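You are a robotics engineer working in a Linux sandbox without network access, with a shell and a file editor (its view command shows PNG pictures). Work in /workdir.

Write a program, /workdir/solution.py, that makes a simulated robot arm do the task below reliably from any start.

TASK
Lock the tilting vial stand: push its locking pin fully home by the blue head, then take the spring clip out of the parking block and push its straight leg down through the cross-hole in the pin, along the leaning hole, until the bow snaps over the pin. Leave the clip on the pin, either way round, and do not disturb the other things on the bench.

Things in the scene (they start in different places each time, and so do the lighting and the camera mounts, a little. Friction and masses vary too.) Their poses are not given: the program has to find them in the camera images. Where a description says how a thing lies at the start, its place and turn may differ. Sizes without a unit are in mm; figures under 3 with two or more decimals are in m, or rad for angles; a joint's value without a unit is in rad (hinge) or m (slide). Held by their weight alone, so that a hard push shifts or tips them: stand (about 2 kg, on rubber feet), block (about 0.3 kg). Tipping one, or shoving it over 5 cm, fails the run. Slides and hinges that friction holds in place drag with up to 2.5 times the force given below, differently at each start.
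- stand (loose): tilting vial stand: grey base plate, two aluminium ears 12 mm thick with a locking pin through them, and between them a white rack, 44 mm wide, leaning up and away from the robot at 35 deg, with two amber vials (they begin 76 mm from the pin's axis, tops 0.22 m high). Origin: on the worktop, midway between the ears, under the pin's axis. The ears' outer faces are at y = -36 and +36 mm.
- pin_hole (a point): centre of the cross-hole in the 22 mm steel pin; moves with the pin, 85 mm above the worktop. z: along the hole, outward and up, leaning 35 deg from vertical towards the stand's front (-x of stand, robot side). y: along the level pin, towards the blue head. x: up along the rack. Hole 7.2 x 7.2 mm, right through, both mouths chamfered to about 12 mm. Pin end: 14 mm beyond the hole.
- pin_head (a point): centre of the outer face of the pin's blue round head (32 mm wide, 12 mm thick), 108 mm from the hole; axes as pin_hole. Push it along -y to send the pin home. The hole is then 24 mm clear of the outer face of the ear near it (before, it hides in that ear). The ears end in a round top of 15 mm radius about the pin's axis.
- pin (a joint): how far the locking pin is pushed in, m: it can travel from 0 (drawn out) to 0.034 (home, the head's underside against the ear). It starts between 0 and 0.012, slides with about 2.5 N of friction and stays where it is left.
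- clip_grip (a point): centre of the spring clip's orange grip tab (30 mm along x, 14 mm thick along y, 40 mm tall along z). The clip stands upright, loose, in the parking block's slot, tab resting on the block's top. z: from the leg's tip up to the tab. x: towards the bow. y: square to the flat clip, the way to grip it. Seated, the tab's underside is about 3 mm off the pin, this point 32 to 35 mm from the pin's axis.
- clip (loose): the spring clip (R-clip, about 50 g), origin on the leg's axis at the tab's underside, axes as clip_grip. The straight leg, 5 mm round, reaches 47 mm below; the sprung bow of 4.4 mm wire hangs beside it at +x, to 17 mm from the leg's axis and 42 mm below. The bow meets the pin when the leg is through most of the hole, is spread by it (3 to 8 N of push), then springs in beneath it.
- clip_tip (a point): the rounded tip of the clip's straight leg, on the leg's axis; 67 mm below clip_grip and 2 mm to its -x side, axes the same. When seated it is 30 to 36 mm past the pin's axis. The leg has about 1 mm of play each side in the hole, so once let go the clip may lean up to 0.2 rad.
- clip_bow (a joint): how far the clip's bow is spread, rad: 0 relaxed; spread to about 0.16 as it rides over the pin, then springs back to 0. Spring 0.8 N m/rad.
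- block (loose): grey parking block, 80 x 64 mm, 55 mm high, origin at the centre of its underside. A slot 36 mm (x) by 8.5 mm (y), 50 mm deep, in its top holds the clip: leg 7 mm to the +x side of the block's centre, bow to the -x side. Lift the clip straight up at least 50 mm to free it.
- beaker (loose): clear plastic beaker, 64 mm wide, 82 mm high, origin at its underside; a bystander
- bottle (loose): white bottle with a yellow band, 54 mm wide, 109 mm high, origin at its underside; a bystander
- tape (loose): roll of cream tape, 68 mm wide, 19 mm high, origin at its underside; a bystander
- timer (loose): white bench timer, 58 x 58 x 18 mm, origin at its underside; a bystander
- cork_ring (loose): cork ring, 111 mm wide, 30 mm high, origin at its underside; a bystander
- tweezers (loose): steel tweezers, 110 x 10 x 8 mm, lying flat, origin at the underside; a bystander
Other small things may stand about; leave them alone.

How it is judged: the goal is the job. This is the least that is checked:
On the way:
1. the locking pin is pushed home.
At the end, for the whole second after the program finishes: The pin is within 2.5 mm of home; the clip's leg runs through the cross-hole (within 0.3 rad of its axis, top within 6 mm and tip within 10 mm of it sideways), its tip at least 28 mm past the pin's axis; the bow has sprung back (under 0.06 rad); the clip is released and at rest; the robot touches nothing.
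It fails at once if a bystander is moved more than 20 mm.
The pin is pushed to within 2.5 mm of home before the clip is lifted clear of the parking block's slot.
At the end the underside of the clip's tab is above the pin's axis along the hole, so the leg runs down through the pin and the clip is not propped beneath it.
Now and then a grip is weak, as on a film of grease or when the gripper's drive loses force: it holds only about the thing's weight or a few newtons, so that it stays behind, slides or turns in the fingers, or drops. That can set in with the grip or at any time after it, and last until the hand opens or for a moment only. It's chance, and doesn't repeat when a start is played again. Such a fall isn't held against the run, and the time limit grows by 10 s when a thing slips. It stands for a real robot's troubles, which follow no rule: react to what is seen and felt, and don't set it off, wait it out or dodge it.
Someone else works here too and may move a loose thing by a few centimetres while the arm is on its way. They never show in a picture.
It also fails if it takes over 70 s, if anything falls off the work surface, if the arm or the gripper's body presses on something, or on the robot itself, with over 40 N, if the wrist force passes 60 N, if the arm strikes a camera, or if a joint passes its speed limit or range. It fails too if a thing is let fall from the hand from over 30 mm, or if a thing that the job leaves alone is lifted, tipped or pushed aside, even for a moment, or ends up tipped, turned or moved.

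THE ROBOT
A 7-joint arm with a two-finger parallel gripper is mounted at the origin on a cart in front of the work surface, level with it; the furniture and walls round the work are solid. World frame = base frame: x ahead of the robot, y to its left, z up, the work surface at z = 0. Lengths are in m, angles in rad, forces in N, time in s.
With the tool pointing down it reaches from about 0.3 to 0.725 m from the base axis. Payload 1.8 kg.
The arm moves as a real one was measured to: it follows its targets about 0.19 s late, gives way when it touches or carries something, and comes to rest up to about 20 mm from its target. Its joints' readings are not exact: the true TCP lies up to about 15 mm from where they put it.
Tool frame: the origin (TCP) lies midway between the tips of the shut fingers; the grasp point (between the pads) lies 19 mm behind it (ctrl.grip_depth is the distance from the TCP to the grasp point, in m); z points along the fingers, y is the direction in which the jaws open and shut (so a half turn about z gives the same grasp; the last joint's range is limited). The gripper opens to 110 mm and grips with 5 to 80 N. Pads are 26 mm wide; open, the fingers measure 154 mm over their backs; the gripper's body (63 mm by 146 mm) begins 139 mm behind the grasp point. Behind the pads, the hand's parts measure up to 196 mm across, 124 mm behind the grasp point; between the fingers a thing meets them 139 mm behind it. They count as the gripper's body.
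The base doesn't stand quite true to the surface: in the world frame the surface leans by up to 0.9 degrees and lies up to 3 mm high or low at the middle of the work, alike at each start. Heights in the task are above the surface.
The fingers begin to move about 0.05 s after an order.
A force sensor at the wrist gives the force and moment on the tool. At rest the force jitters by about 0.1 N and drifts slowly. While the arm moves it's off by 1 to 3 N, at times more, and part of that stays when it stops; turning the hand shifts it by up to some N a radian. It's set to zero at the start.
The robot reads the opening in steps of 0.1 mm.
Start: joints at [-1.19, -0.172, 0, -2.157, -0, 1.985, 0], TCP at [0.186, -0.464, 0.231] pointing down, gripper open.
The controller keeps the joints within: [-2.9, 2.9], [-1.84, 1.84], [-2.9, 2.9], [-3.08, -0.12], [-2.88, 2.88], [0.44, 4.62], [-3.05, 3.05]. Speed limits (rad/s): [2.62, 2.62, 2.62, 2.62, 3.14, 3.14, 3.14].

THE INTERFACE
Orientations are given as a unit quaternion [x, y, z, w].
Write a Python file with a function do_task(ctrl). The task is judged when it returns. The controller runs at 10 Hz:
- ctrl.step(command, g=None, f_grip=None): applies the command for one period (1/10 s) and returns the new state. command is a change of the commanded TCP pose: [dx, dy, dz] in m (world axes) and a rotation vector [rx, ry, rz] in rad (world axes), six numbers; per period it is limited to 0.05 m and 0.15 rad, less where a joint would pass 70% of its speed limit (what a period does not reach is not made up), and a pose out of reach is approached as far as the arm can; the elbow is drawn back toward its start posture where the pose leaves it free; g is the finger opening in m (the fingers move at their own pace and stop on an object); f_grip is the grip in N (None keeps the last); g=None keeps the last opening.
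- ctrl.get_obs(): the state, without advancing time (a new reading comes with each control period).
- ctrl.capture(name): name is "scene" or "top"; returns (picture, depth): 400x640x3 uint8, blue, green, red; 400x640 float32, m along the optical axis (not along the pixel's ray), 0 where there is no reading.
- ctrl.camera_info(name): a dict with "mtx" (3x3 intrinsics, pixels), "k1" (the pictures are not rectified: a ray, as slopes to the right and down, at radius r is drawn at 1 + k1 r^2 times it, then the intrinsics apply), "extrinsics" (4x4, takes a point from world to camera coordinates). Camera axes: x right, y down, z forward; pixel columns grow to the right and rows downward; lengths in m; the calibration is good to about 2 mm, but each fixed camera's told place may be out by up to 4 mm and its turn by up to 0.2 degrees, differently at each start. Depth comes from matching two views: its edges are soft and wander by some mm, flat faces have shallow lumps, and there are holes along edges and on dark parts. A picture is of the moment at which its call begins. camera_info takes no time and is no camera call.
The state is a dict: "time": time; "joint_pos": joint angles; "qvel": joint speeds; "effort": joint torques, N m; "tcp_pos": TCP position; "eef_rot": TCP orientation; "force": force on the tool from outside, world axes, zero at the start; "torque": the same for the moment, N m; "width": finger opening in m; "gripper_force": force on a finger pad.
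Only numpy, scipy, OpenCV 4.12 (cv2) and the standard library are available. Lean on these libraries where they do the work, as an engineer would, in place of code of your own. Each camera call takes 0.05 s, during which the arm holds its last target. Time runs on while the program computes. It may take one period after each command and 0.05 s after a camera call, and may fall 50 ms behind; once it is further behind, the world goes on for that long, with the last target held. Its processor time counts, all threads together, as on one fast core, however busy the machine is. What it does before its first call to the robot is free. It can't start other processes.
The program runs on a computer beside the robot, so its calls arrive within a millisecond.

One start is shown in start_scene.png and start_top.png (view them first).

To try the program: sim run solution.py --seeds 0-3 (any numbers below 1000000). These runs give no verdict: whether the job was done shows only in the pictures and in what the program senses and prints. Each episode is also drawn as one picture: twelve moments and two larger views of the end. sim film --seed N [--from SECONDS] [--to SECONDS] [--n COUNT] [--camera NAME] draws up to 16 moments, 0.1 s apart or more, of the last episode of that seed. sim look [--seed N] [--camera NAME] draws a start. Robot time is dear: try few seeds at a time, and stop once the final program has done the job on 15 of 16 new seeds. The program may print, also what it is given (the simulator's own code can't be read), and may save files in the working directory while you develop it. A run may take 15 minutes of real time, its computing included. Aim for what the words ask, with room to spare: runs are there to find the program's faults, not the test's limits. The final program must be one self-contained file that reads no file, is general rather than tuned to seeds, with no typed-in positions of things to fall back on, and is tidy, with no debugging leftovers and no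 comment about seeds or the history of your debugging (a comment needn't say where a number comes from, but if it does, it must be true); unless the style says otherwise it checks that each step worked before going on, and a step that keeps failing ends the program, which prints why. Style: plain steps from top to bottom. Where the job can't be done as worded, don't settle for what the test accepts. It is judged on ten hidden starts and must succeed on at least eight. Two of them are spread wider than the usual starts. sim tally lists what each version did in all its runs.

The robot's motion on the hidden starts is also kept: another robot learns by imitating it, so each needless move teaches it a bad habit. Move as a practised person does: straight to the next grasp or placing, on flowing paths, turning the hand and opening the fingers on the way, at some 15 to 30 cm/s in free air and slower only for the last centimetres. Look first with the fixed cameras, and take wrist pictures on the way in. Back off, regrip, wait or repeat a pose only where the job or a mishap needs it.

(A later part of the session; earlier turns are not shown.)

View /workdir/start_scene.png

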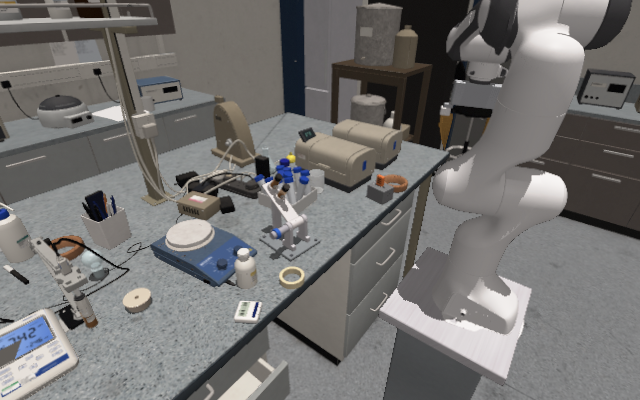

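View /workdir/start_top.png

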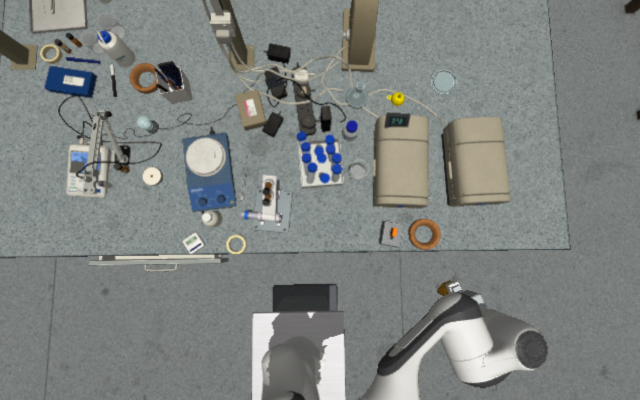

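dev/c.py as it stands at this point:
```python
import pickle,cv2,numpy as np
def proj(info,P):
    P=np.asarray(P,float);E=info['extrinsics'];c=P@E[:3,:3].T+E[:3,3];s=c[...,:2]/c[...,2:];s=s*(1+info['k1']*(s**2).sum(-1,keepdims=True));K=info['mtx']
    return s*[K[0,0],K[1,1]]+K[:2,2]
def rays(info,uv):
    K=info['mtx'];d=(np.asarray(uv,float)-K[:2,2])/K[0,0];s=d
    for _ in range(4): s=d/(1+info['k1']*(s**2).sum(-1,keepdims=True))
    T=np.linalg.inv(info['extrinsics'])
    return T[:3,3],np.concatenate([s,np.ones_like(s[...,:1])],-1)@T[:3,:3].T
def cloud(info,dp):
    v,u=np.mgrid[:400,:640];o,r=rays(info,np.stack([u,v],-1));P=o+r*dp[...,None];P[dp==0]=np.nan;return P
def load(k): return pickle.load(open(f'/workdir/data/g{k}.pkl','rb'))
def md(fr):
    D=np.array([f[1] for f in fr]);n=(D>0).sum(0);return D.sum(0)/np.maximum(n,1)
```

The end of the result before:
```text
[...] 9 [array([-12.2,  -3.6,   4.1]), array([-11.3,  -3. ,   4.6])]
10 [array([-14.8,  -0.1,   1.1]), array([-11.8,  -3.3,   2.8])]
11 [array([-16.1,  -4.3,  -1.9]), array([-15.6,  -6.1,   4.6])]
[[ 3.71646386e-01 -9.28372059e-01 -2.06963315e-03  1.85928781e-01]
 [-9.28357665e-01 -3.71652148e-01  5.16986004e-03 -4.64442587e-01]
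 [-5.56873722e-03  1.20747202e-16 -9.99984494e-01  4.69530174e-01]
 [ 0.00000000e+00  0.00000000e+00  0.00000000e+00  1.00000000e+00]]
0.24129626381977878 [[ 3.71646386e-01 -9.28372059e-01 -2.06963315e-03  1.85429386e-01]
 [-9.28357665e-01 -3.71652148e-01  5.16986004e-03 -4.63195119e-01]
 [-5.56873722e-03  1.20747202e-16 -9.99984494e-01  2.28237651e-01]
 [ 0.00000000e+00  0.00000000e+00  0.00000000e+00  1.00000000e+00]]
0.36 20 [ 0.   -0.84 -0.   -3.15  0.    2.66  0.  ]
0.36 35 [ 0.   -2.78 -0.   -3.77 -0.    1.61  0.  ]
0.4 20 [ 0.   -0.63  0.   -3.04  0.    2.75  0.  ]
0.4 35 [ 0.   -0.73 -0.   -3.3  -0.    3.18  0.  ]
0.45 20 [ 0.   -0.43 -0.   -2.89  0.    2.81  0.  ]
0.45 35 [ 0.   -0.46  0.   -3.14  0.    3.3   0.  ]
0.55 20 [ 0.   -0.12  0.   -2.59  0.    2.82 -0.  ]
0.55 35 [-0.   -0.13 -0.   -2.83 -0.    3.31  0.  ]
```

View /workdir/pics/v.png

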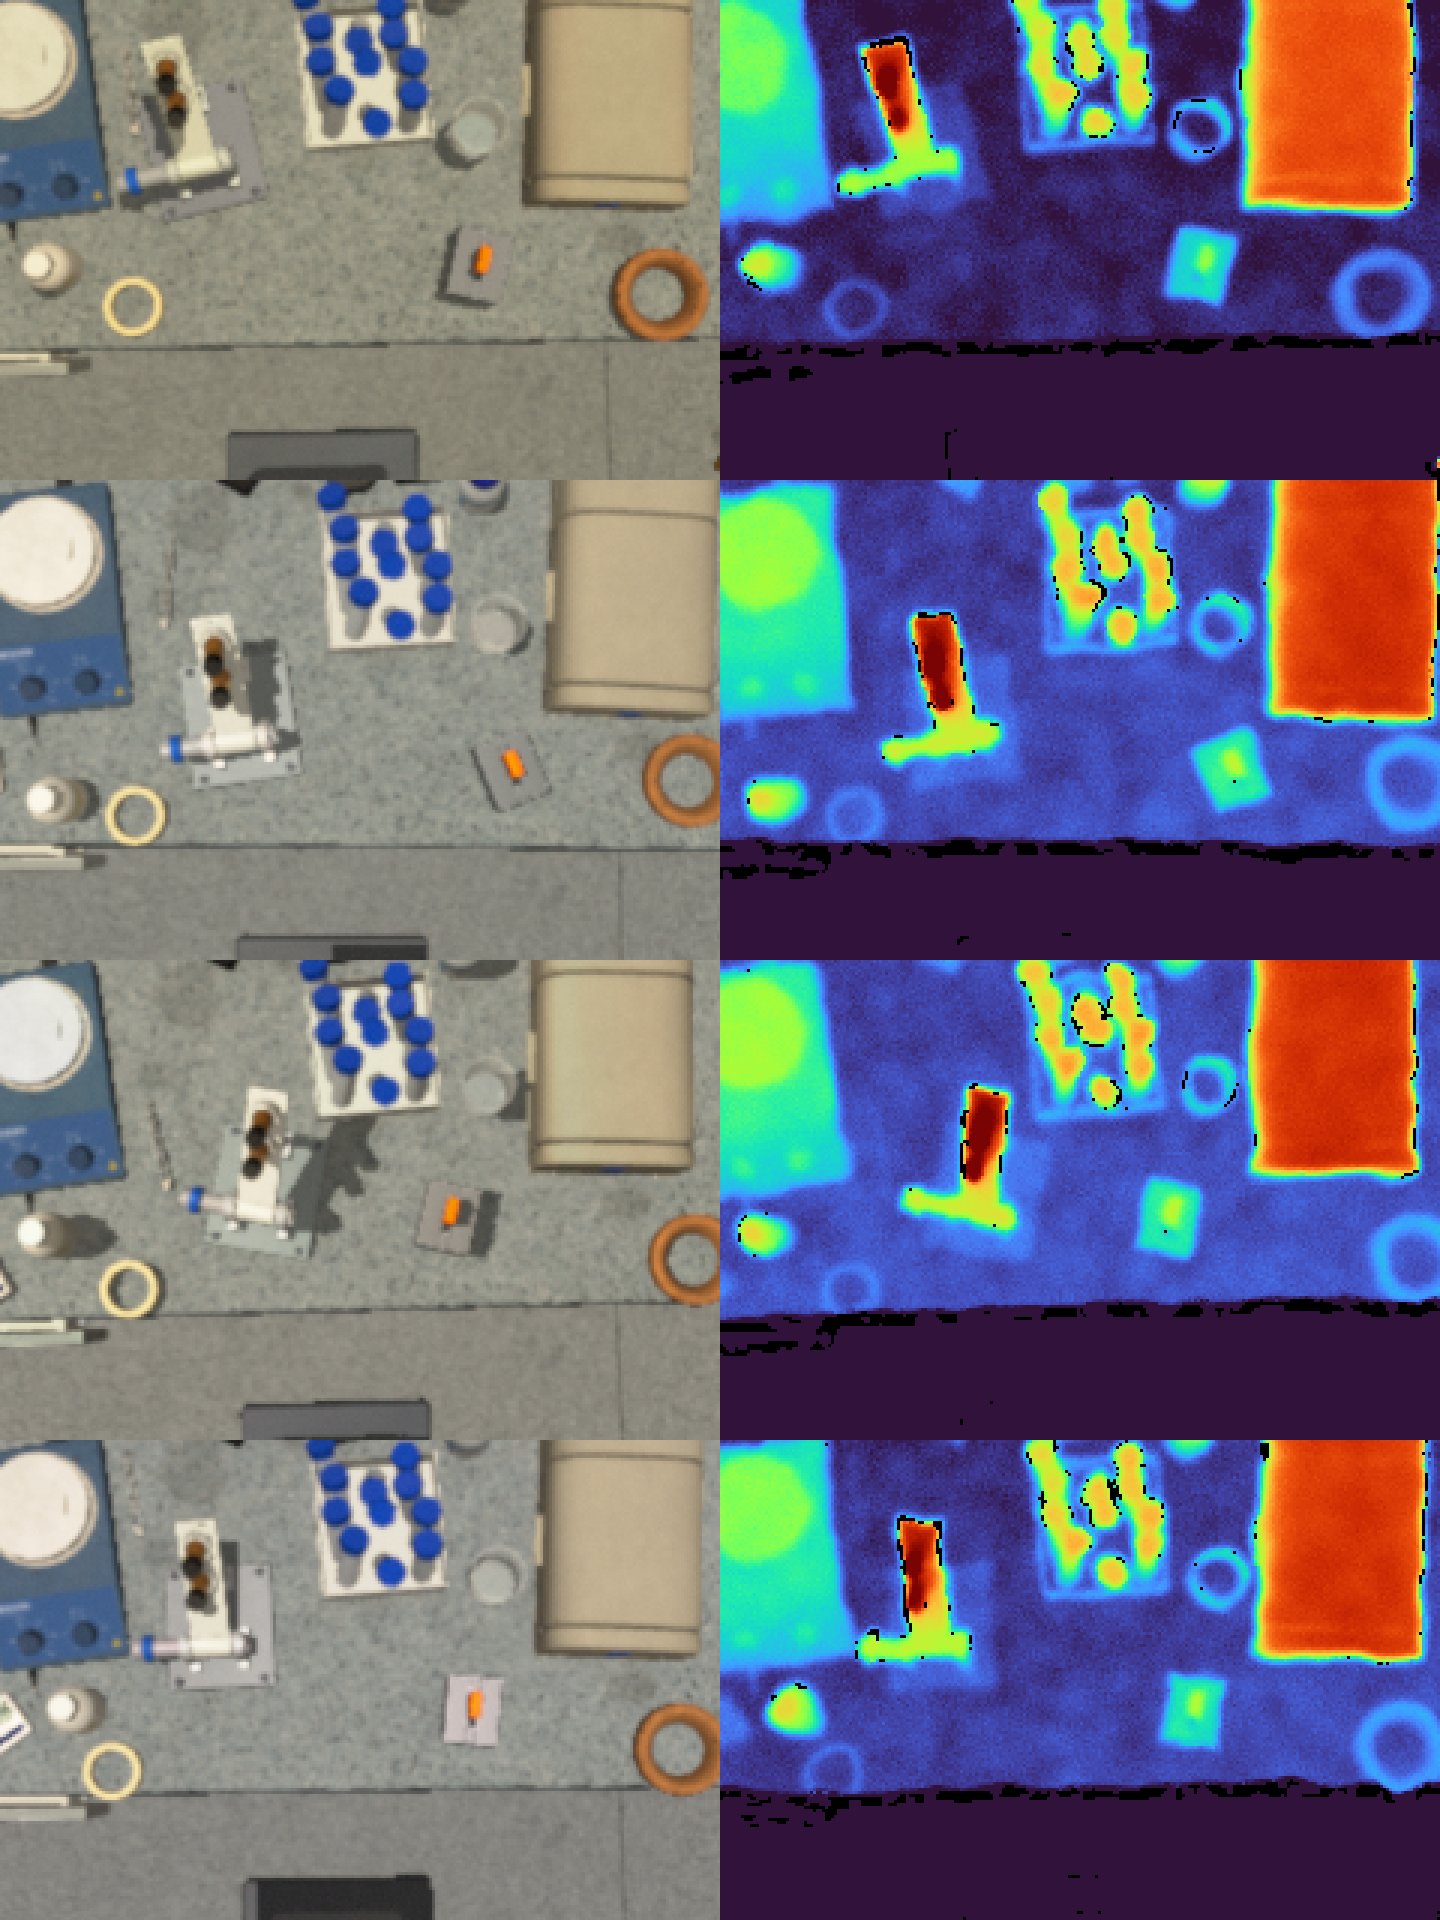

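```bash
cd /workdir; cat > dev/e1.py <<'E'
import numpy as np, pickle
from scipy.spatial.transform import Rotation as Ro
def do_task(ctrl):
    o=ctrl.get_obs();S=dict(p=o['tcp_pos'].copy(),R=Ro.from_quat(o['eef_rot']));log=[];caps=[]
    def st(p,R,g=None):
        o=ctrl.step(np.r_[p-S['p'],(R*S['R'].inv()).as_rotvec()],g);S['p']=p;S['R']=R;log.append((p,R.as_quat(),o))
    def mv(p,R,T,g=None):
        p0,R0=S['p'],S['R'];rv=(R*R0.inv()).as_rotvec();n=int(T*10)
        for i in range(1,n+1):
            s=i/n;s=s**3*(10-15*s+6*s*s);st(p0+s*(np.array(p)-p0),Ro.from_rotvec(s*rv)*R0,g)
    def hold(n):
        for _ in range(n): st(S['p'],S['R'])
    def cap(): caps.append((ctrl.get_obs(),ctrl.capture('top'),ctrl.capture('scene')))
    H=lambda t,y=0:Ro.from_euler('z',y,degrees=True)*Ro.from_euler('y',-t,degrees=True)*Ro.from_euler('x',np.pi)
    cap()
    mv([.42,-.06,.2],H(15),2.5,0);hold(8);cap()
    mv([.42,-.06,.12],H(15),1);hold(8);cap()
    for ax in range(3):
        for sg in(1,-1):
            for i in range(12): st(S['p']+sg*.001*np.eye(3)[ax],S['R'])
            hold(4)
    mv([.42,-.06,.12],H(-20),1.5,.05);hold(8);cap()
    mv([.42,-.10,.14],H(0),1.5,.014);hold(8);cap()
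    pickle.dump((log,caps,{n:ctrl.camera_info(n) for n in('top','scene')}),open('/workdir/data/e1.pkl','wb'))
E
sim run dev/e1.py --seeds 0; cat > dev/a1.py <<'E'
from c import *
from scipy.spatial.transform import Rotation as Ro
np.set_printoptions(suppress=True,linewidth=200,precision=2)
log,caps,I=pickle.load(open('data/e1.pkl','rb'))
for p,q,o in log: print('%.1f'%o['time'],p*1e3,(o['tcp_pos']-p)*1e3,np.degrees((Ro.from_quat(o['eef_rot'])*Ro.from_quat(q).inv()).as_rotvec()),o['force'],o['width'])
rows=[]
for j,n in((1,'top'),(2,'scene')):
    r=[]
    for c in caps[1:]:
        uv=proj(I[n],c[0]['tcp_pos']);u,v=uv.astype(int);v-=20*(j-1);h=45
        a=cv2.resize(c[j][0][v-h:v+h,u-h:u+h],None,fx=5,fy=5,interpolation=cv2.INTER_CUBIC);cv2.circle(a,tuple(((uv-[u-h,v-h]+.5)*5).astype(int)),3,(0,255,0),-1);r.append(a)
    rows.append(np.hstack(r))
cv2.imwrite('pics/v.png',np.vstack(rows))
E
python3 dev/a1.py; ls pics
```

View /workdir/pics/v.png

```text
seed 0: ran (21.1 s)
  peaks (forces smoothed over 0.04 s; joint_speed as a share of its limit): {'wrist_N': 1.02, 'joint_speed': 0.32}
seed 0 drawn, picture: /workdir/pics/film_13_0.png
1 run
0.2 [ 185.57 -462.95  228.22] [-0.14 -0.25  0.02] [ 0.    0.01 -0.04] [-0.14  0.   -0.08] 0.10143
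0.3 [ 186.49 -461.37  228.11] [-1.08 -1.83  0.11] [ 0.04  0.06 -0.31] [-0.05  0.01 -0.01] 0.064995
0.4 [ 188.79 -457.42  227.83] [-3.38 -5.76  0.36] [ 0.13  0.19 -0.97] [-0.09 -0.06  0.27] 0.023625
0.5 [ 192.88 -450.39  227.34] [ -7.06 -12.04   0.27] [ 0.36  0.46 -2.08] [-0.42 -0.29  0.34] 0.00294
0.6 [ 199.02 -439.84  226.6 ] [-11.24 -19.9   -0.69] [ 0.79  0.9  -3.46] [-0.8  -0.75  0.09] 0.00042
0.7 [ 207.3 -425.6  225.6] [-15.64 -28.59  -1.88] [ 1.24  1.48 -4.72] [-1.17 -0.9  -0.01] 0.00042
0.8 [ 217.72 -407.7   224.35] [-19.21 -37.35  -2.42] [ 1.59  1.95 -5.92] [-1.04 -0.72 -0.57] 0.00042
0.9 [ 230.12 -386.38  222.85] [-21.52 -45.02  -2.07] [ 1.9   2.26 -7.05] [-1.13 -1.53 -0.36] 0.00042
1.0 [ 244.28 -362.03  221.15] [-23.13 -51.33  -0.96] [ 2.18  2.49 -8.07] [-0.27 -0.61 -0.73] 0.00042
1.1 [ 259.89 -335.2   219.27] [-24.3  -56.09   0.41] [ 2.4   2.69 -8.94] [-0.41 -0.78 -0.27] 0.00042
1.2 [ 276.58 -306.52  217.26] [-25.09 -59.22   1.68] [ 2.58  2.87 -9.62] [ 0.49  0.48 -0.29] 0.00042
1.3 [ 293.93 -276.7   215.17] [-25.58 -60.65   2.61] [  2.69   3.02 -10.1 ] [-1.94 -0.7  -0.29] 0.00042
1.4 [ 311.5  -246.49  213.06] [-25.82 -60.5    3.17] [  2.73   3.15 -10.36] [-0.44  1.31 -0.5 ] 0.00042
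1.5 [ 328.85 -216.67  210.97] [-25.87 -58.9    3.36] [  2.67   3.22 -10.39] [ 0.06  1.   -0.04] 0.00042
1.6 [ 345.54 -187.99  208.96] [-25.69 -56.09   3.28] [  2.52   3.23 -10.2 ] [-0.39  1.14  0.56] 0.00042
1.7 [ 361.15 -161.16  207.08] [-25.22 -52.29   3.01] [ 2.29  3.14 -9.78] [-0.4   0.34 -0.24] 0.00042
1.8 [ 375.31 -136.82  205.38] [-24.35 -47.68   2.57] [ 2.02  2.98 -9.16] [-1.35  1.01 -0.45] 0.00042
1.9 [ 387.71 -115.5   203.89] [-22.9  -42.41   2.08] [ 1.72  2.74 -8.36] [ 0.01  0.14 -0.1 ] 0.00042
2.0 [398.13 -97.6  202.63] [-20.87 -36.62   1.49] [ 1.44  2.47 -7.39] [-0.39  0.19  0.15] 0.00042
2.1 [406.41 -83.35 201.64] [-18.32 -30.45   0.85] [ 1.17  2.19 -6.31] [-0.74  0.45  0.58] 0.00042
2.2 [412.55 -72.8  200.9 ] [-15.85 -24.18   0.83] [ 0.86  1.85 -5.19] [-1.47 -0.06 -0.08] 0.00042
2.3 [416.64 -65.77 200.4 ] [-13.48 -18.08   1.29] [ 0.56  1.47 -4.07] [-0.59  1.12  0.32] 0.00042
2.4 [418.94 -61.82 200.13] [-10.94 -12.22   1.76] [ 0.35  1.12 -3.04] [-0.64  0.18 -0.65] 0.00042
2.5 [419.86 -60.24 200.02] [-8.28 -6.94  1.77] [ 0.24  0.85 -2.17] [-0.95  0.02 -0.35] 0.00042
2.6 [420. -60. 200.] [-6.02 -2.81  1.32] [ 0.2   0.69 -1.55] [-0.81 -0.29 -0.2 ] 0.00042
2.7 [420. -60. 200.] [-4.66 -0.32  0.7 ] [ 0.21  0.62 -1.18] [-0.73  0.23 -0.6 ] 0.00042
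2.8 [420. -60. 200.] [-3.93  1.05  0.4 ] [ 0.36  0.56 -1.03] [-0.5  -0.18 -0.54] 0.00042
2.9 [420. -60. 200.] [-3.43  1.89  0.46] [ 0.61  0.47 -0.97] [-0.59 -0.46 -0.16] 0.00042
3.0 [420. -60. 200.] [-3.21  2.11  0.63] [ 0.74  0.42 -0.86] [-0.8  -0.64 -0.14] 0.00042
3.1 [420. -60. 200.] [-3.18  2.01  0.74] [ 0.76  0.39 -0.69] [-0.55 -0.09 -0.13] 0.00042
3.2 [420. -60. 200.] [-3.22  1.9   0.77] [ 0.76  0.37 -0.5 ] [-0.81 -0.5  -0.22] 0.00042
3.3 [420. -60. 200.] [-3.26  1.82  0.78] [ 0.74  0.36 -0.29] [-0.68 -0.36 -0.32] 0.00042
3.4 [420. -60. 200.] [-3.31  1.74  0.74] [ 0.72  0.36 -0.1 ] [-0.83 -0.41 -0.13] 0.00042
3.6 [420.   -60.   199.32] [-3.33  1.75  1.35] [0.74 0.34 0.2 ] [-0.99 -0.2  -0.32] 0.00042
3.7 [420.   -60.   195.37] [-3.3   1.69  5.11] [0.71 0.33 0.31] [-0.9  -0.27  0.04] 0.00042
3.8 [420.   -60.   186.95] [-3.04  1.49 12.43] [0.67 0.26 0.43] [-0.68 -0.4   0.5 ] 0.00042
3.9 [420.  -60.  174.6] [-2.62  1.23 21.09] [0.62 0.12 0.51] [-0.62 -0.55  0.17] 0.00042
4.0 [420. -60. 160.] [-2.27  0.95 28.01] [ 0.58 -0.02  0.53] [-1.4   0.14  0.62] 0.00042
4.1 [420.  -60.  145.4] [-2.28  0.65 30.81] [ 0.53 -0.08  0.51] [-0.46 -0.71  0.46] 0.00042
4.2 [420.   -60.   133.05] [-2.78  0.3  28.62] [ 0.46 -0.04  0.48] [-0.14 -0.94  0.66] 0.00042
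4.3 [420.   -60.   124.63] [-3.68  0.01 22.01] [0.39 0.1  0.45] [-0.52 -0.57  0.02] 0.00042
4.4 [420.   -60.   120.68] [-4.61 -0.14 12.92] [0.36 0.3  0.43] [-1.43  0.06 -0.72] 0.00042
4.5 [420. -60. 120.] [-5.23 -0.08  4.32] [0.38 0.51 0.41] [-0.71 -0.22 -1.22] 0.00042
4.6 [420. -60. 120.] [-5.21  0.11 -0.51] [0.45 0.65 0.41] [-0.56 -0.04 -0.81] 0.00042
4.7 [420. -60. 120.] [-4.69  0.27 -1.76] [0.5  0.65 0.41] [-0.85 -0.32 -0.28] 0.00042
4.8 [420. -60. 120.] [-4.29  0.42 -1.59] [0.54 0.57 0.41] [-0.82 -0.28 -0.2 ] 0.00042
4.9 [420. -60. 120.] [-4.04  0.61 -1.43] [0.58 0.52 0.42] [-0.71 -0.25 -0.12] 0.00042
5.0 [420. -60. 120.] [-3.96  0.71 -1.36] [0.59 0.51 0.46] [-0.82 -0.25 -0.17] 0.00042
5.1 [420. -60. 120.] [-3.94  0.68 -1.31] [0.59 0.5  0.5 ] [-0.89 -0.29 -0.26] 0.00042
5.2 [420. -60. 120.] [-3.93  0.64 -1.25] [0.59 0.5  0.55] [-0.92 -0.37 -0.32] 0.00042
5.3 [420. -60. 120.] [-3.92  0.59 -1.2 ] [0.59 0.49 0.6 ] [-0.72 -0.26 -0.27] 0.00042
5.5 [421. -60. 120.] [-4.92  0.55 -1.14] [0.58 0.49 0.67] [-0.95 -0.36 -0.27] 0.00042
5.6 [422. -60. 120.] [-5.74  0.51 -1.02] [0.56 0.46 0.71] [-0.91 -0.41 -0.17] 0.00042
5.7 [423. -60. 120.] [-6.45  0.47 -0.84] [0.53 0.41 0.76] [-0.91 -0.3  -0.06] 0.00042
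5.8 [424. -60. 120.] [-7.1   0.44 -0.64] [0.49 0.35 0.81] [-0.73 -0.25 -0.1 ] 0.00042
5.9 [425. -60. 120.] [-7.72  0.42 -0.53] [0.46 0.29 0.82] [-0.75 -0.41  0.07] 0.00042
6.0 [426. -60. 120.] [-8.37  0.43 -0.68] [0.43 0.26 0.82] [-0.51 -0.16  0.09] 0.00042
6.1 [427. -60. 120.] [-9.02  0.45 -1.03] [0.4  0.24 0.83] [-0.68 -0.02 -0.06] 0.00042
6.2 [428. -60. 120.] [-9.69  0.46 -1.48] [0.38 0.22 0.82] [-0.76 -0.23 -0.05] 0.00042
6.3 [429. -60. 120.] [-10.36   0.47  -1.93] [0.36 0.21 0.82] [-0.95 -0.41 -0.2 ] 0.00042
6.4 [430. -60. 120.] [-10.92   0.5   -2.26] [0.34 0.21 0.82] [-0.86 -0.28 -0.3 ] 0.00042
6.5 [431. -60. 120.] [-11.2    0.53  -2.34] [0.33 0.2  0.82] [-1.02 -0.2  -0.13] 0.00042
6.6 [432. -60. 120.] [-11.24   0.55  -2.25] [0.33 0.19 0.82] [-0.92 -0.38 -0.09] 0.00042
6.7 [432. -60. 120.] [-10.21   0.54  -2.15] [0.33 0.18 0.82] [-0.46 -0.2   0.06] 0.00042
6.8 [432. -60. 120.] [-9.41  0.55 -2.16] [0.34 0.19 0.82] [-0.87 -0.23 -0.03] 0.00042
6.9 [432. -60. 120.] [-9.04  0.55 -2.29] [0.35 0.21 0.82] [-0.98 -0.27  0.15] 0.00042
7.0 [432. -60. 120.] [-8.97  0.51 -2.43] [0.36 0.23 0.82] [-0.86 -0.01 -0.13] 0.00042
7.1 [431. -60. 120.] [-7.97  0.52 -2.48] [0.36 0.24 0.82] [-0.88 -0.03 -0.15] 0.00042
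7.2 [430. -60. 120.] [-6.98  0.51 -2.45] [0.37 0.24 0.82] [-0.91 -0.07 -0.15] 0.00042
7.3 [429. -60. 120.] [-5.98  0.44 -2.41] [0.38 0.24 0.83] [-0.85 -0.14 -0.16] 0.00042
7.4 [428. -60. 120.] [-4.99  0.31 -2.38] [0.39 0.24 0.82] [-0.88 -0.23 -0.  ] 0.00042
7.5 [427. -60. 120.] [-4.03  0.18 -2.36] [0.39 0.24 0.82] [-0.78 -0.33 -0.11] 0.00042
7.6 [426. -60. 120.] [-3.04  0.05 -2.33] [0.4  0.24 0.83] [-0.81 -0.22 -0.15] 0.00042
7.7 [425. -60. 120.] [-2.06 -0.08 -2.3 ] [0.41 0.24 0.83] [-0.77 -0.19 -0.14] 0.00042
7.8 [424. -60. 120.] [-1.1  -0.21 -2.3 ] [0.42 0.24 0.83] [-0.6  -0.05 -0.17] 0.00042
7.9 [423. -60. 120.] [-0.11 -0.34 -2.27] [0.42 0.24 0.83] [-0.75 -0.05 -0.11] 0.00042
8.0 [422. -60. 120.] [ 0.87 -0.48 -2.24] [0.43 0.23 0.83] [-0.75 -0.15 -0.16] 0.00042
8.1 [421. -60. 120.] [ 1.84 -0.62 -2.24] [0.43 0.23 0.83] [-0.51 -0.01  0.01] 0.00042
8.2 [420. -60. 120.] [ 2.6  -0.73 -2.43] [0.44 0.26 0.83] [-0.75 -0.15 -0.05] 0.00042
8.3 [420. -60. 120.] [ 2.04 -0.81 -2.91] [0.46 0.31 0.83] [-0.54 -0.35 -0.03] 0.00042
8.4 [420. -60. 120.] [ 1.51 -0.84 -3.38] [0.47 0.37 0.83] [-0.8  -0.43  0.05] 0.00042
8.5 [420. -60. 120.] [ 1.27 -0.83 -3.59] [0.47 0.39 0.83] [-0.66 -0.2  -0.12] 0.00042
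8.6 [420. -60. 120.] [ 1.22 -0.82 -3.62] [0.47 0.4  0.83] [-0.72 -0.29  0.01] 0.00042
8.7 [420. -59. 120.] [ 1.21 -1.77 -3.63] [0.47 0.4  0.83] [-0.7  -0.31 -0.08] 0.00042
8.8 [420. -58. 120.] [ 1.25 -2.53 -3.62] [0.48 0.41 0.82] [-0.65 -0.37 -0.07] 0.00042
8.9 [420. -57. 120.] [ 1.31 -2.78 -3.66] [0.49 0.42 0.82] [-0.81 -0.44 -0.14] 0.00042
9.0 [420. -56. 120.] [ 1.36 -2.77 -3.74] [0.51 0.43 0.83] [-0.82 -0.55  0.09] 0.00042
9.1 [420. -55. 120.] [ 1.39 -2.74 -3.83] [0.53 0.45 0.83] [-1.01 -0.36 -0.11] 0.00042
9.2 [420. -54. 120.] [ 1.4  -2.75 -3.95] [0.55 0.47 0.83] [-0.71 -0.56 -0.16] 0.00042
9.3 [420. -53. 120.] [ 1.41 -2.79 -4.06] [0.57 0.49 0.83] [-0.78 -0.48 -0.09] 0.00042
9.4 [420. -52. 120.] [ 1.43 -2.86 -4.14] [0.59 0.5  0.82] [-0.83 -0.4   0.1 ] 0.00042
9.5 [420. -51. 120.] [ 1.46 -2.92 -4.22] [0.61 0.52 0.82] [-0.89 -0.38 -0.16] 0.00042
9.6 [420. -50. 120.] [ 1.47 -2.98 -4.32] [0.63 0.53 0.82] [-0.47 -0.55  0.28] 0.00042
9.7 [420. -49. 120.] [ 1.48 -3.02 -4.38] [0.65 0.54 0.82] [-0.72 -0.46 -0.08] 0.00042
9.8 [420. -48. 120.] [ 1.49 -3.08 -4.39] [0.67 0.55 0.82] [-0.75 -0.35 -0.11] 0.00042
9.9 [420. -48. 120.] [ 1.48 -2.14 -4.39] [0.68 0.55 0.81] [-0.95 -0.24 -0.17] 0.00042
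10.0 [420. -48. 120.] [ 1.47 -1.44 -4.36] [0.68 0.55 0.82] [-0.74 -0.3  -0.08] 0.00042
10.1 [420. -48. 120.] [ 1.44 -1.17 -4.33] [0.67 0.55 0.82] [-0.8  -0.44  0.05] 0.00042
10.2 [420. -48. 120.] [ 1.41 -1.13 -4.31] [0.65 0.55 0.82] [-0.81 -0.42 -0.01] 0.00042
10.3 [420. -49. 120.] [ 1.4  -0.14 -4.32] [0.63 0.55 0.82] [-0.75 -0.47  0.08] 0.00042
10.4 [420. -50. 120.] [ 1.38  0.78 -4.32] [0.61 0.56 0.84] [-0.83 -0.36  0.01] 0.00042
10.5 [420. -51. 120.] [ 1.35  1.67 -4.33] [0.58 0.56 0.86] [-0.69 -0.27  0.13] 0.00042
10.6 [420. -52. 120.] [ 1.3   2.2  -4.32] [0.56 0.57 0.85] [-0.52 -0.31  0.12] 0.00042
10.7 [420. -53. 120.] [ 1.18  2.35 -4.31] [0.56 0.57 0.79] [-0.41 -0.4   0.2 ] 0.00042
10.8 [420. -54. 120.] [ 1.07  2.37 -4.28] [0.57 0.56 0.72] [-1.01 -0.57  0.02] 0.00042
10.9 [420. -55. 120.] [ 0.94  2.4  -4.26] [0.58 0.56 0.64] [-0.56 -0.33  0.06] 0.00042
11.0 [420. -56. 120.] [ 0.83  2.45 -4.22] [0.59 0.55 0.56] [-0.55 -0.25 -0.34] 0.00042
11.1 [420. -57. 120.] [ 0.71  2.55 -4.21] [0.59 0.55 0.49] [-0.74 -0.57 -0.24] 0.00042
11.2 [420. -58. 120.] [ 0.59  2.65 -4.19] [0.6  0.55 0.41] [-0.95 -0.06 -0.32] 0.00042
11.3 [420. -59. 120.] [ 0.46  2.76 -4.18] [0.61 0.55 0.34] [-0.98 -0.44 -0.01] 0.00042
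11.4 [420. -60. 120.] [ 0.34  2.87 -4.17] [0.62 0.54 0.27] [-0.85 -0.35 -0.08] 0.00042
11.5 [420. -60. 120.] [ 0.22  1.99 -4.15] [0.63 0.54 0.19] [-0.84 -0.24 -0.6 ] 0.00042
11.6 [420. -60. 120.] [ 0.13  1.35 -4.13] [0.64 0.54 0.14] [-0.88 -0.24 -0.07] 0.00042
11.7 [420. -60. 120.] [ 0.08  1.04 -4.13] [0.64 0.54 0.12] [-0.78 -0.3  -0.15] 0.00042
11.8 [420. -60. 120.] [ 0.05  0.91 -4.13] [0.63 0.54 0.12] [-0.61 -0.14  0.01] 0.00042
11.9 [420. -60. 121.] [ 0.04  0.81 -5.14] [0.61 0.54 0.13] [-0.56 -0.22 -0.15] 0.00042
12.0 [420. -60. 122.] [ 0.01  0.67 -6.14] [0.6  0.55 0.15] [-0.62 -0.2  -0.13] 0.00042
12.1 [420. -60. 123.] [ 0.04  0.5  -7.03] [0.57 0.53 0.16] [-0.69 -0.26 -0.33] 0.00042
12.2 [420. -60. 124.] [ 0.23  0.29 -7.59] [0.54 0.48 0.17] [-0.56 -0.32 -0.05] 0.00042
12.3 [420. -60. 125.] [ 0.61  0.06 -7.78] [0.5  0.37 0.19] [-0.9  -0.03 -0.33] 0.00042
12.4 [420. -60. 126.] [ 1.07 -0.19 -7.79] [0.45 0.25 0.2 ] [-1.09 -0.03 -0.22] 0.00042
12.5 [420. -60. 127.] [ 1.55 -0.46 -7.77] [0.41 0.11 0.21] [-0.68  0.05 -0.12] 0.00042
12.6 [420. -60. 128.] [ 2.03 -0.68 -7.74] [ 0.36 -0.02  0.23] [-0.49  0.05  0.05] 0.00042
12.7 [420. -60. 129.] [ 2.49 -0.94 -7.75] [ 0.32 -0.14  0.24] [-0.75 -0.44 -0.13] 0.00042
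12.8 [420. -60. 130.] [ 2.9  -1.19 -7.83] [ 0.27 -0.26  0.26] [-0.79 -0.03 -0.09] 0.00042
12.9 [420. -60. 131.] [ 3.33 -1.42 -7.91] [ 0.23 -0.38  0.27] [-0.75 -0.16 -0.18] 0.00042
13.0 [420. -60. 132.] [ 3.66 -1.55 -8.02] [ 0.2  -0.48  0.29] [-0.58 -0.53 -0.15] 0.00042
13.1 [420. -60. 132.] [ 3.6  -1.57 -7.27] [ 0.18 -0.52  0.32] [-0.6  -0.08 -0.27] 0.00042
13.2 [420. -60. 132.] [ 3.54 -1.57 -6.59] [ 0.17 -0.55  0.34] [-0.72 -0.21  0.09] 0.00042
13.3 [420. -60. 132.] [ 3.53 -1.57 -6.17] [ 0.17 -0.58  0.36] [-0.69 -0.45 -0.36] 0.00042
13.4 [420. -60. 132.] [ 3.54 -1.59 -6.02] [ 0.17 -0.59  0.38] [-0.85 -0.32 -0.1 ] 0.00042
13.5 [420. -60. 131.] [ 3.52 -1.58 -5.03] [ 0.17 -0.59  0.39] [-0.8  -0.34 -0.19] 0.00042
13.6 [420. -60. 130.] [ 3.52 -1.58 -4.02] [ 0.17 -0.59  0.4 ] [-0.92 -0.35 -0.13] 0.00042
13.7 [420. -60. 129.] [ 3.53 -1.55 -3.01] [ 0.18 -0.59  0.41] [-0.75 -0.33 -0.19] 0.00042
13.8 [420. -60. 128.] [ 3.54 -1.51 -2.01] [ 0.19 -0.59  0.42] [-0.94 -0.4  -0.11] 0.00042
13.9 [420. -60. 127.] [ 3.54 -1.47 -1.01] [ 0.2  -0.59  0.42] [-0.88 -0.36 -0.08] 0.00042
14.0 [420. -60. 126.] [ 3.54 -1.44 -0.01] [ 0.21 -0.59  0.43] [-0.75 -0.22 -0.03] 0.00042
14.1 [420. -60. 125.] [ 3.33 -1.35  0.77] [ 0.23 -0.57  0.43] [-0.91 -0.16  0.3 ] 0.00042
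14.2 [420. -60. 124.] [ 2.8  -1.23  1.25] [ 0.25 -0.52  0.44] [-0.7  -0.19 -0.08] 0.00042
14.3 [420. -60. 123.] [ 2.1  -1.06  1.56] [ 0.27 -0.44  0.44] [-0.71 -0.09  0.04] 0.00042
14.4 [420. -60. 122.] [ 1.31 -0.89  1.79] [ 0.3  -0.36  0.45] [-0.53 -0.59 -0.14] 0.00042
14.5 [420. -60. 121.] [ 0.59 -0.72  2.09] [ 0.32 -0.28  0.45] [-0.63 -0.09  0.05] 0.00042
14.6 [420. -60. 120.] [-0.12 -0.56  2.39] [ 0.35 -0.2   0.46] [-0.71 -0.13 -0.01] 0.00042
14.7 [420. -60. 120.] [-0.81 -0.39  1.7 ] [ 0.38 -0.13  0.46] [-0.63 -0.3  -0.18] 0.00042
14.8 [420. -60. 120.] [-1.31 -0.27  1.16] [ 0.39 -0.07  0.47] [-0.76 -0.32 -0.08] 0.00042
14.9 [420. -60. 120.] [-1.51 -0.24  0.93] [ 0.4  -0.04  0.48] [-0.83 -0.39 -0.08] 0.00042
15.0 [420. -60. 120.] [-1.52 -0.23  0.91] [ 0.4  -0.04  0.49] [-0.73 -0.35 -0.09] 0.00042
15.1 [420. -60. 120.] [-1.53 -0.25  0.9 ] [ 0.4  -0.13  0.49] [-0.6  -0.18  0.05] 0.009555000000000001
15.2 [420. -60. 120.] [-1.53 -0.28  0.9 ] [ 0.39 -0.7   0.51] [-0.76 -0.44  0.01] 0.041475000000000005
15.3 [420. -60. 120.] [-1.73 -0.42  0.58] [ 0.34 -2.01  0.57] [-0.73 -0.36  0.01] 0.04893
15.4 [420. -60. 120.] [-2.49 -0.67 -0.54] [ 0.24 -4.01  0.68] [-0.96 -0.51  0.2 ] 0.049875
15.5 [420. -60. 120.] [-5.25 -0.31 -2.07] [ 0.29 -5.9   0.76] [-1.24 -0.51 -0.09] 0.049980000000000004
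15.6 [420. -60. 120.] [-7.89  0.14 -2.09] [ 0.46 -7.56  0.79] [-1.   -0.8  -0.23] 0.049980000000000004
15.7 [420. -60. 120.] [-9.37  0.79 -0.57] [ 0.65 -8.95  0.82] [-1.27 -0.44  0.11] 0.049980000000000004
15.8 [420. -60. 120.] [-9.93  1.8   1.48] [ 0.78 -9.87  0.85] [-1.03  0.04  0.29] 0.049980000000000004
15.9 [420. -60. 120.] [-9.88  2.72  3.17] [  0.88 -10.19   0.86] [-0.67 -0.13  0.15] 0.049980000000000004
16.0 [420. -60. 120.] [-9.39  3.25  3.87] [ 0.96 -9.86  0.86] [-0.96 -0.2   1.12] 0.049980000000000004
16.1 [420. -60. 120.] [-8.37  3.29  3.38] [ 1.06 -8.92  0.82] [-0.2  -0.26  0.54] 0.049980000000000004
16.2 [420. -60. 120.] [-6.94  2.96  1.76] [ 1.18 -7.5   0.77] [-0.52 -0.66 -0.11] 0.049980000000000004
16.3 [420. -60. 120.] [-5.23  2.44 -0.67] [ 1.31 -5.79  0.7 ] [-0.18 -0.86  0.13] 0.049980000000000004
16.4 [420. -60. 120.] [-3.38  1.96 -3.34] [ 1.42 -4.06  0.65] [-0.97 -0.85  0.42] 0.049980000000000004
16.5 [420. -60. 120.] [-1.63  1.75 -5.63] [ 1.5  -2.66  0.62] [-0.18 -0.28  0.16] 0.049980000000000004
16.6 [420. -60. 120.] [-0.25  1.82 -7.01] [ 1.54 -1.88  0.61] [-0.53 -0.49  0.16] 0.049980000000000004
16.7 [420. -60. 120.] [ 0.45  1.99 -7.23] [ 1.55 -1.57  0.61] [-0.76 -0.17  0.07] 0.049980000000000004
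16.8 [420. -60. 120.] [ 0.58  2.19 -6.59] [ 1.54 -1.48  0.62] [-0.74 -0.21  0.53] 0.049980000000000004
16.9 [420. -60. 120.] [ 0.73  2.41 -6.04] [ 1.53 -1.45  0.64] [-0.54 -0.24  0.54] 0.049980000000000004
17.0 [420. -60. 120.] [ 0.83  2.6  -5.84] [ 1.52 -1.45  0.65] [-0.77 -0.45  0.42] 0.049980000000000004
17.1 [420. -60. 120.] [ 0.83  2.78 -5.82] [ 1.52 -1.44  0.66] [-0.66 -0.25  0.48] 0.049980000000000004
17.2 [420. -60. 120.] [ 0.82  2.97 -5.8 ] [ 1.51 -1.43  0.68] [-0.68 -0.5   0.38] 0.049980000000000004
17.3 [420. -60. 120.] [ 0.84  3.15 -5.8 ] [ 1.51 -1.43  0.69] [-0.95 -0.45  0.32] 0.049980000000000004
17.5 [420.   -60.11 120.05] [ 0.89  3.59 -5.85] [ 1.5  -1.38  0.72] [-0.89 -0.47  0.31] 0.040845
17.6 [420.   -60.77 120.38] [ 0.89  4.3  -6.19] [ 1.5  -1.05  0.73] [-0.85 -0.55  0.13] 0.017955000000000002
17.7 [420.   -62.32 121.16] [ 0.86  5.69 -6.97] [ 1.49 -0.27  0.72] [-0.96 -0.31  0.25] 0.014490000000000001
17.8 [420.   -64.87 122.44] [ 0.75  7.52 -8.25] [1.48 1.01 0.64] [-0.74 -0.04  0.48] 0.014070000000000001
17.9 [420.  -68.4 124.2] [ 0.84  9.41 -9.48] [1.45 2.69 0.45] [-0.77  0.38 -0.26] 0.013965
18.0 [420.   -72.7  126.35] [ 3.01 10.85 -9.9 ] [1.34 4.16 0.16] [-0.88  0.44 -0.11] 0.013965
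18.1 [420.   -77.51 128.75] [  6.21  11.65 -10.31] [ 1.12  5.05 -0.25] [-0.82 -0.36  0.11] 0.013965
18.2 [420.   -82.49 131.25] [  8.26  12.05 -10.35] [ 0.87  5.57 -0.74] [-0.78 -1.   -0.46] 0.013965
18.3 [420.   -87.3  133.65] [ 9.06 11.95 -9.77] [ 0.67  5.71 -0.96] [ 0.11 -0.29  0.44] 0.013965
18.4 [420.  -91.6 135.8] [ 8.88 11.07 -8.66] [ 0.52  5.49 -0.99] [-0.58  0.19  0.46] 0.013965
18.5 [420.   -95.13 137.56] [ 7.97  9.24 -7.26] [ 0.38  4.95 -0.96] [-1.16 -0.5   0.08] 0.013965
18.6 [420.   -97.68 138.84] [ 6.46  6.79 -5.88] [ 0.25  4.19 -0.92] [-1.74  0.25  0.29] 0.013965
18.7 [420.   -99.23 139.62] [ 4.71  4.33 -4.63] [ 0.14  3.29 -0.88] [-0.69 -0.63  0.27] 0.013965
18.8 [420.   -99.89 139.95] [ 3.    2.38 -3.63] [ 0.04  2.4  -0.84] [-1.15  0.15  0.46] 0.013965
18.9 [ 420. -100.  140.] [ 1.57  1.28 -2.93] [-0.04  1.69 -0.8 ] [-0.9  -0.38  0.17] 0.013965
19.0 [ 420. -100.  140.] [ 0.62  1.08 -2.65] [-0.09  1.31 -0.76] [-1.1  -0.68  0.06] 0.013965
19.1 [ 420. -100.  140.] [ 0.26  1.22 -2.69] [-0.11  1.15 -0.74] [-0.76 -0.31  0.22] 0.013965
19.2 [ 420. -100.  140.] [ 0.27  1.24 -2.91] [-0.12  1.11 -0.72] [-0.74 -0.28  0.22] 0.013965
19.3 [ 420. -100.  140.] [ 0.3   1.22 -3.03] [-0.12  1.09 -0.71] [-0.86 -0.18  0.14] 0.013965
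19.4 [ 420. -100.  140.] [ 0.33  1.17 -3.04] [-0.12  1.09 -0.71] [-0.79 -0.33  0.  ] 0.013965
19.5 [ 420. -100.  140.] [ 0.31  1.03 -3.03] [-0.12  1.08 -0.71] [-0.75 -0.17  0.16] 0.013965
19.6 [ 420. -100.  140.] [ 0.28  0.86 -3.03] [-0.12  1.08 -0.71] [-0.54 -0.09  0.1 ] 0.013965
19.7 [ 420. -100.  140.] [ 0.24  0.67 -3.03] [-0.13  1.08 -0.71] [-0.61 -0.15 -0.04] 0.013965
film_13_0.png
look_1.png
s.png
t.png
v.png
```

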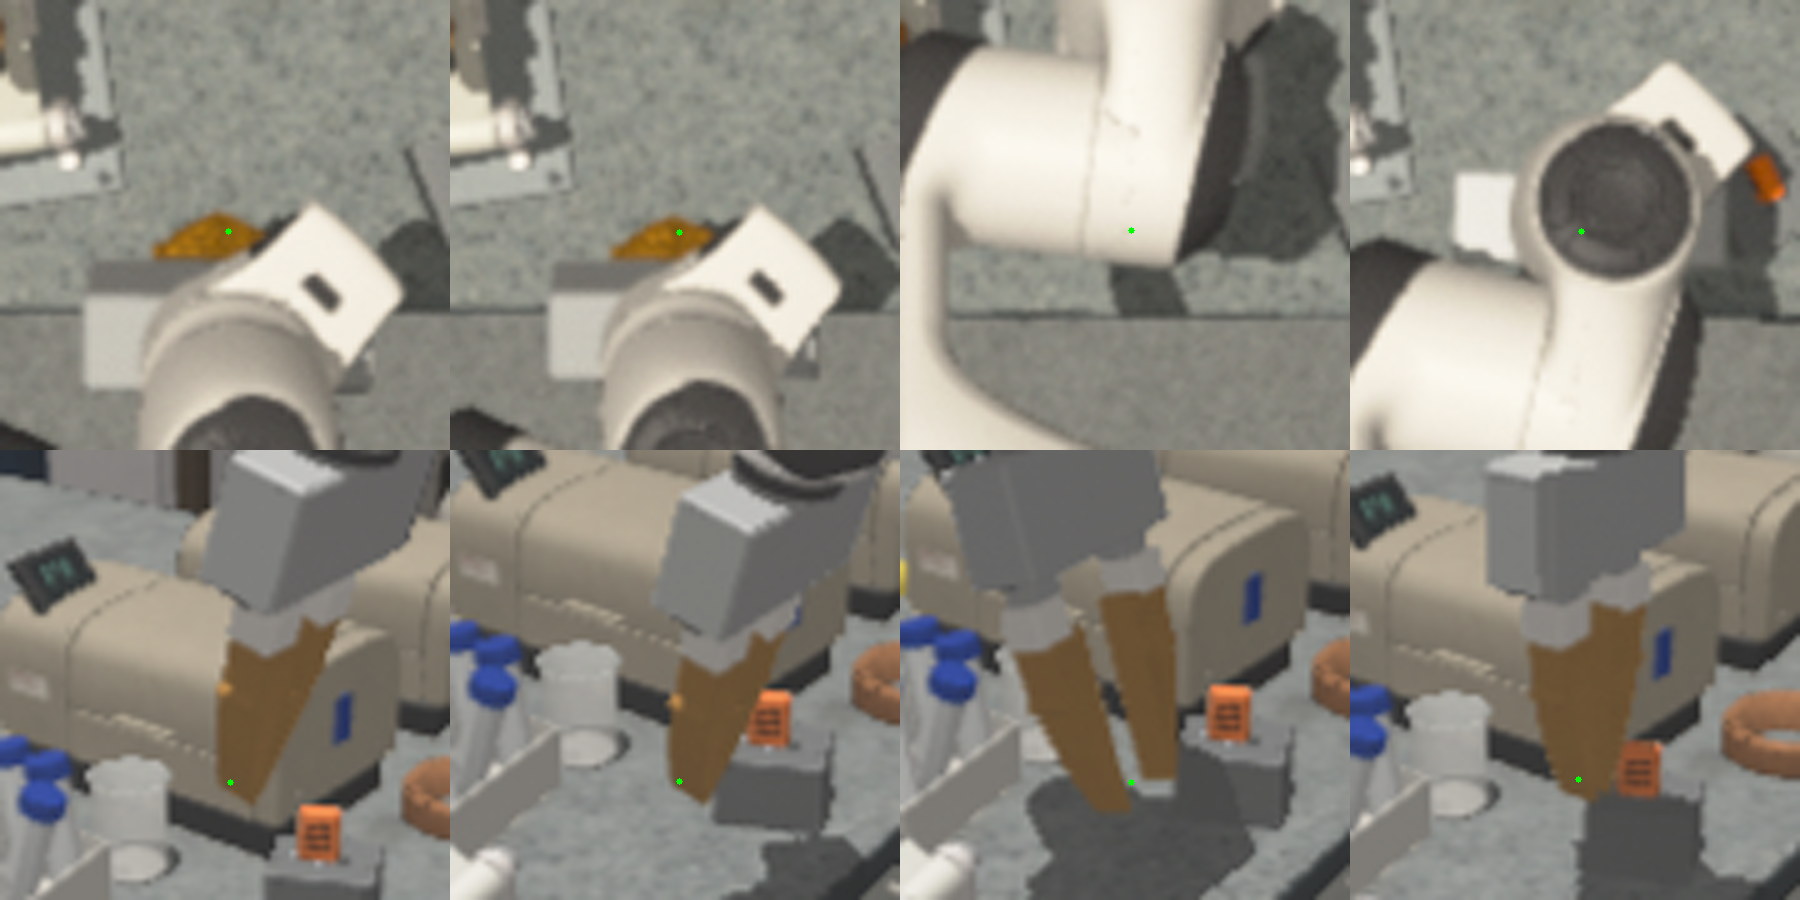

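View /workdir/pics/film_13_0.png

```bash
cd /workdir; sim film --seed 0 --from 16 --to 17 --n 1 --camera foo; sim film --seed 0 --from 17 --to 17 --n 1;  sim look --camera foo
```

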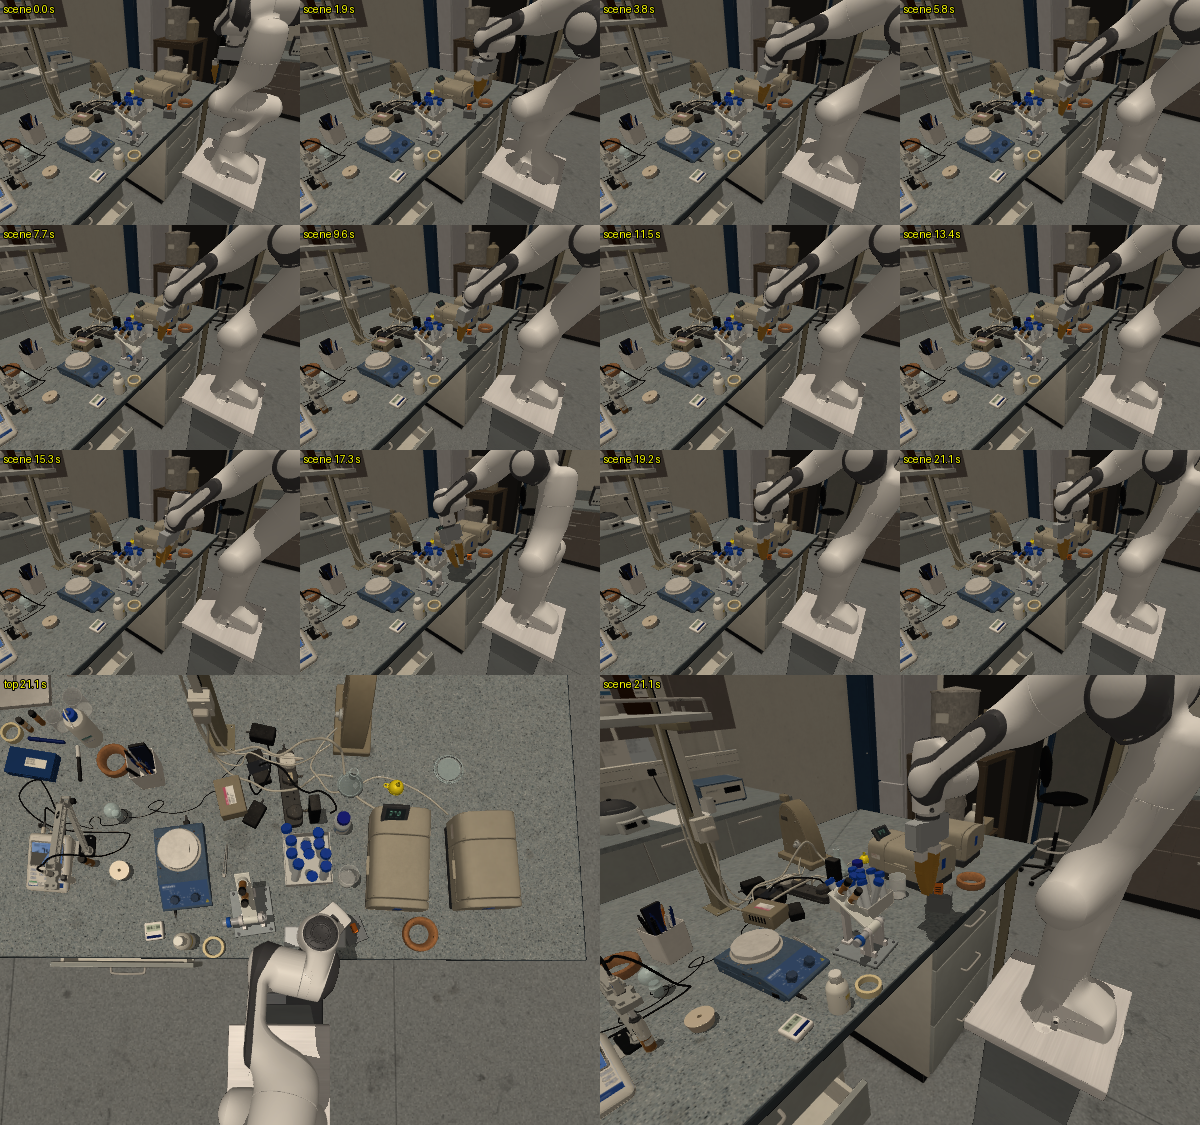

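```text
picture: /workdir/pics/part_0_0.png
refused: cameras: scene, top
refused: cameras: scene, top
```

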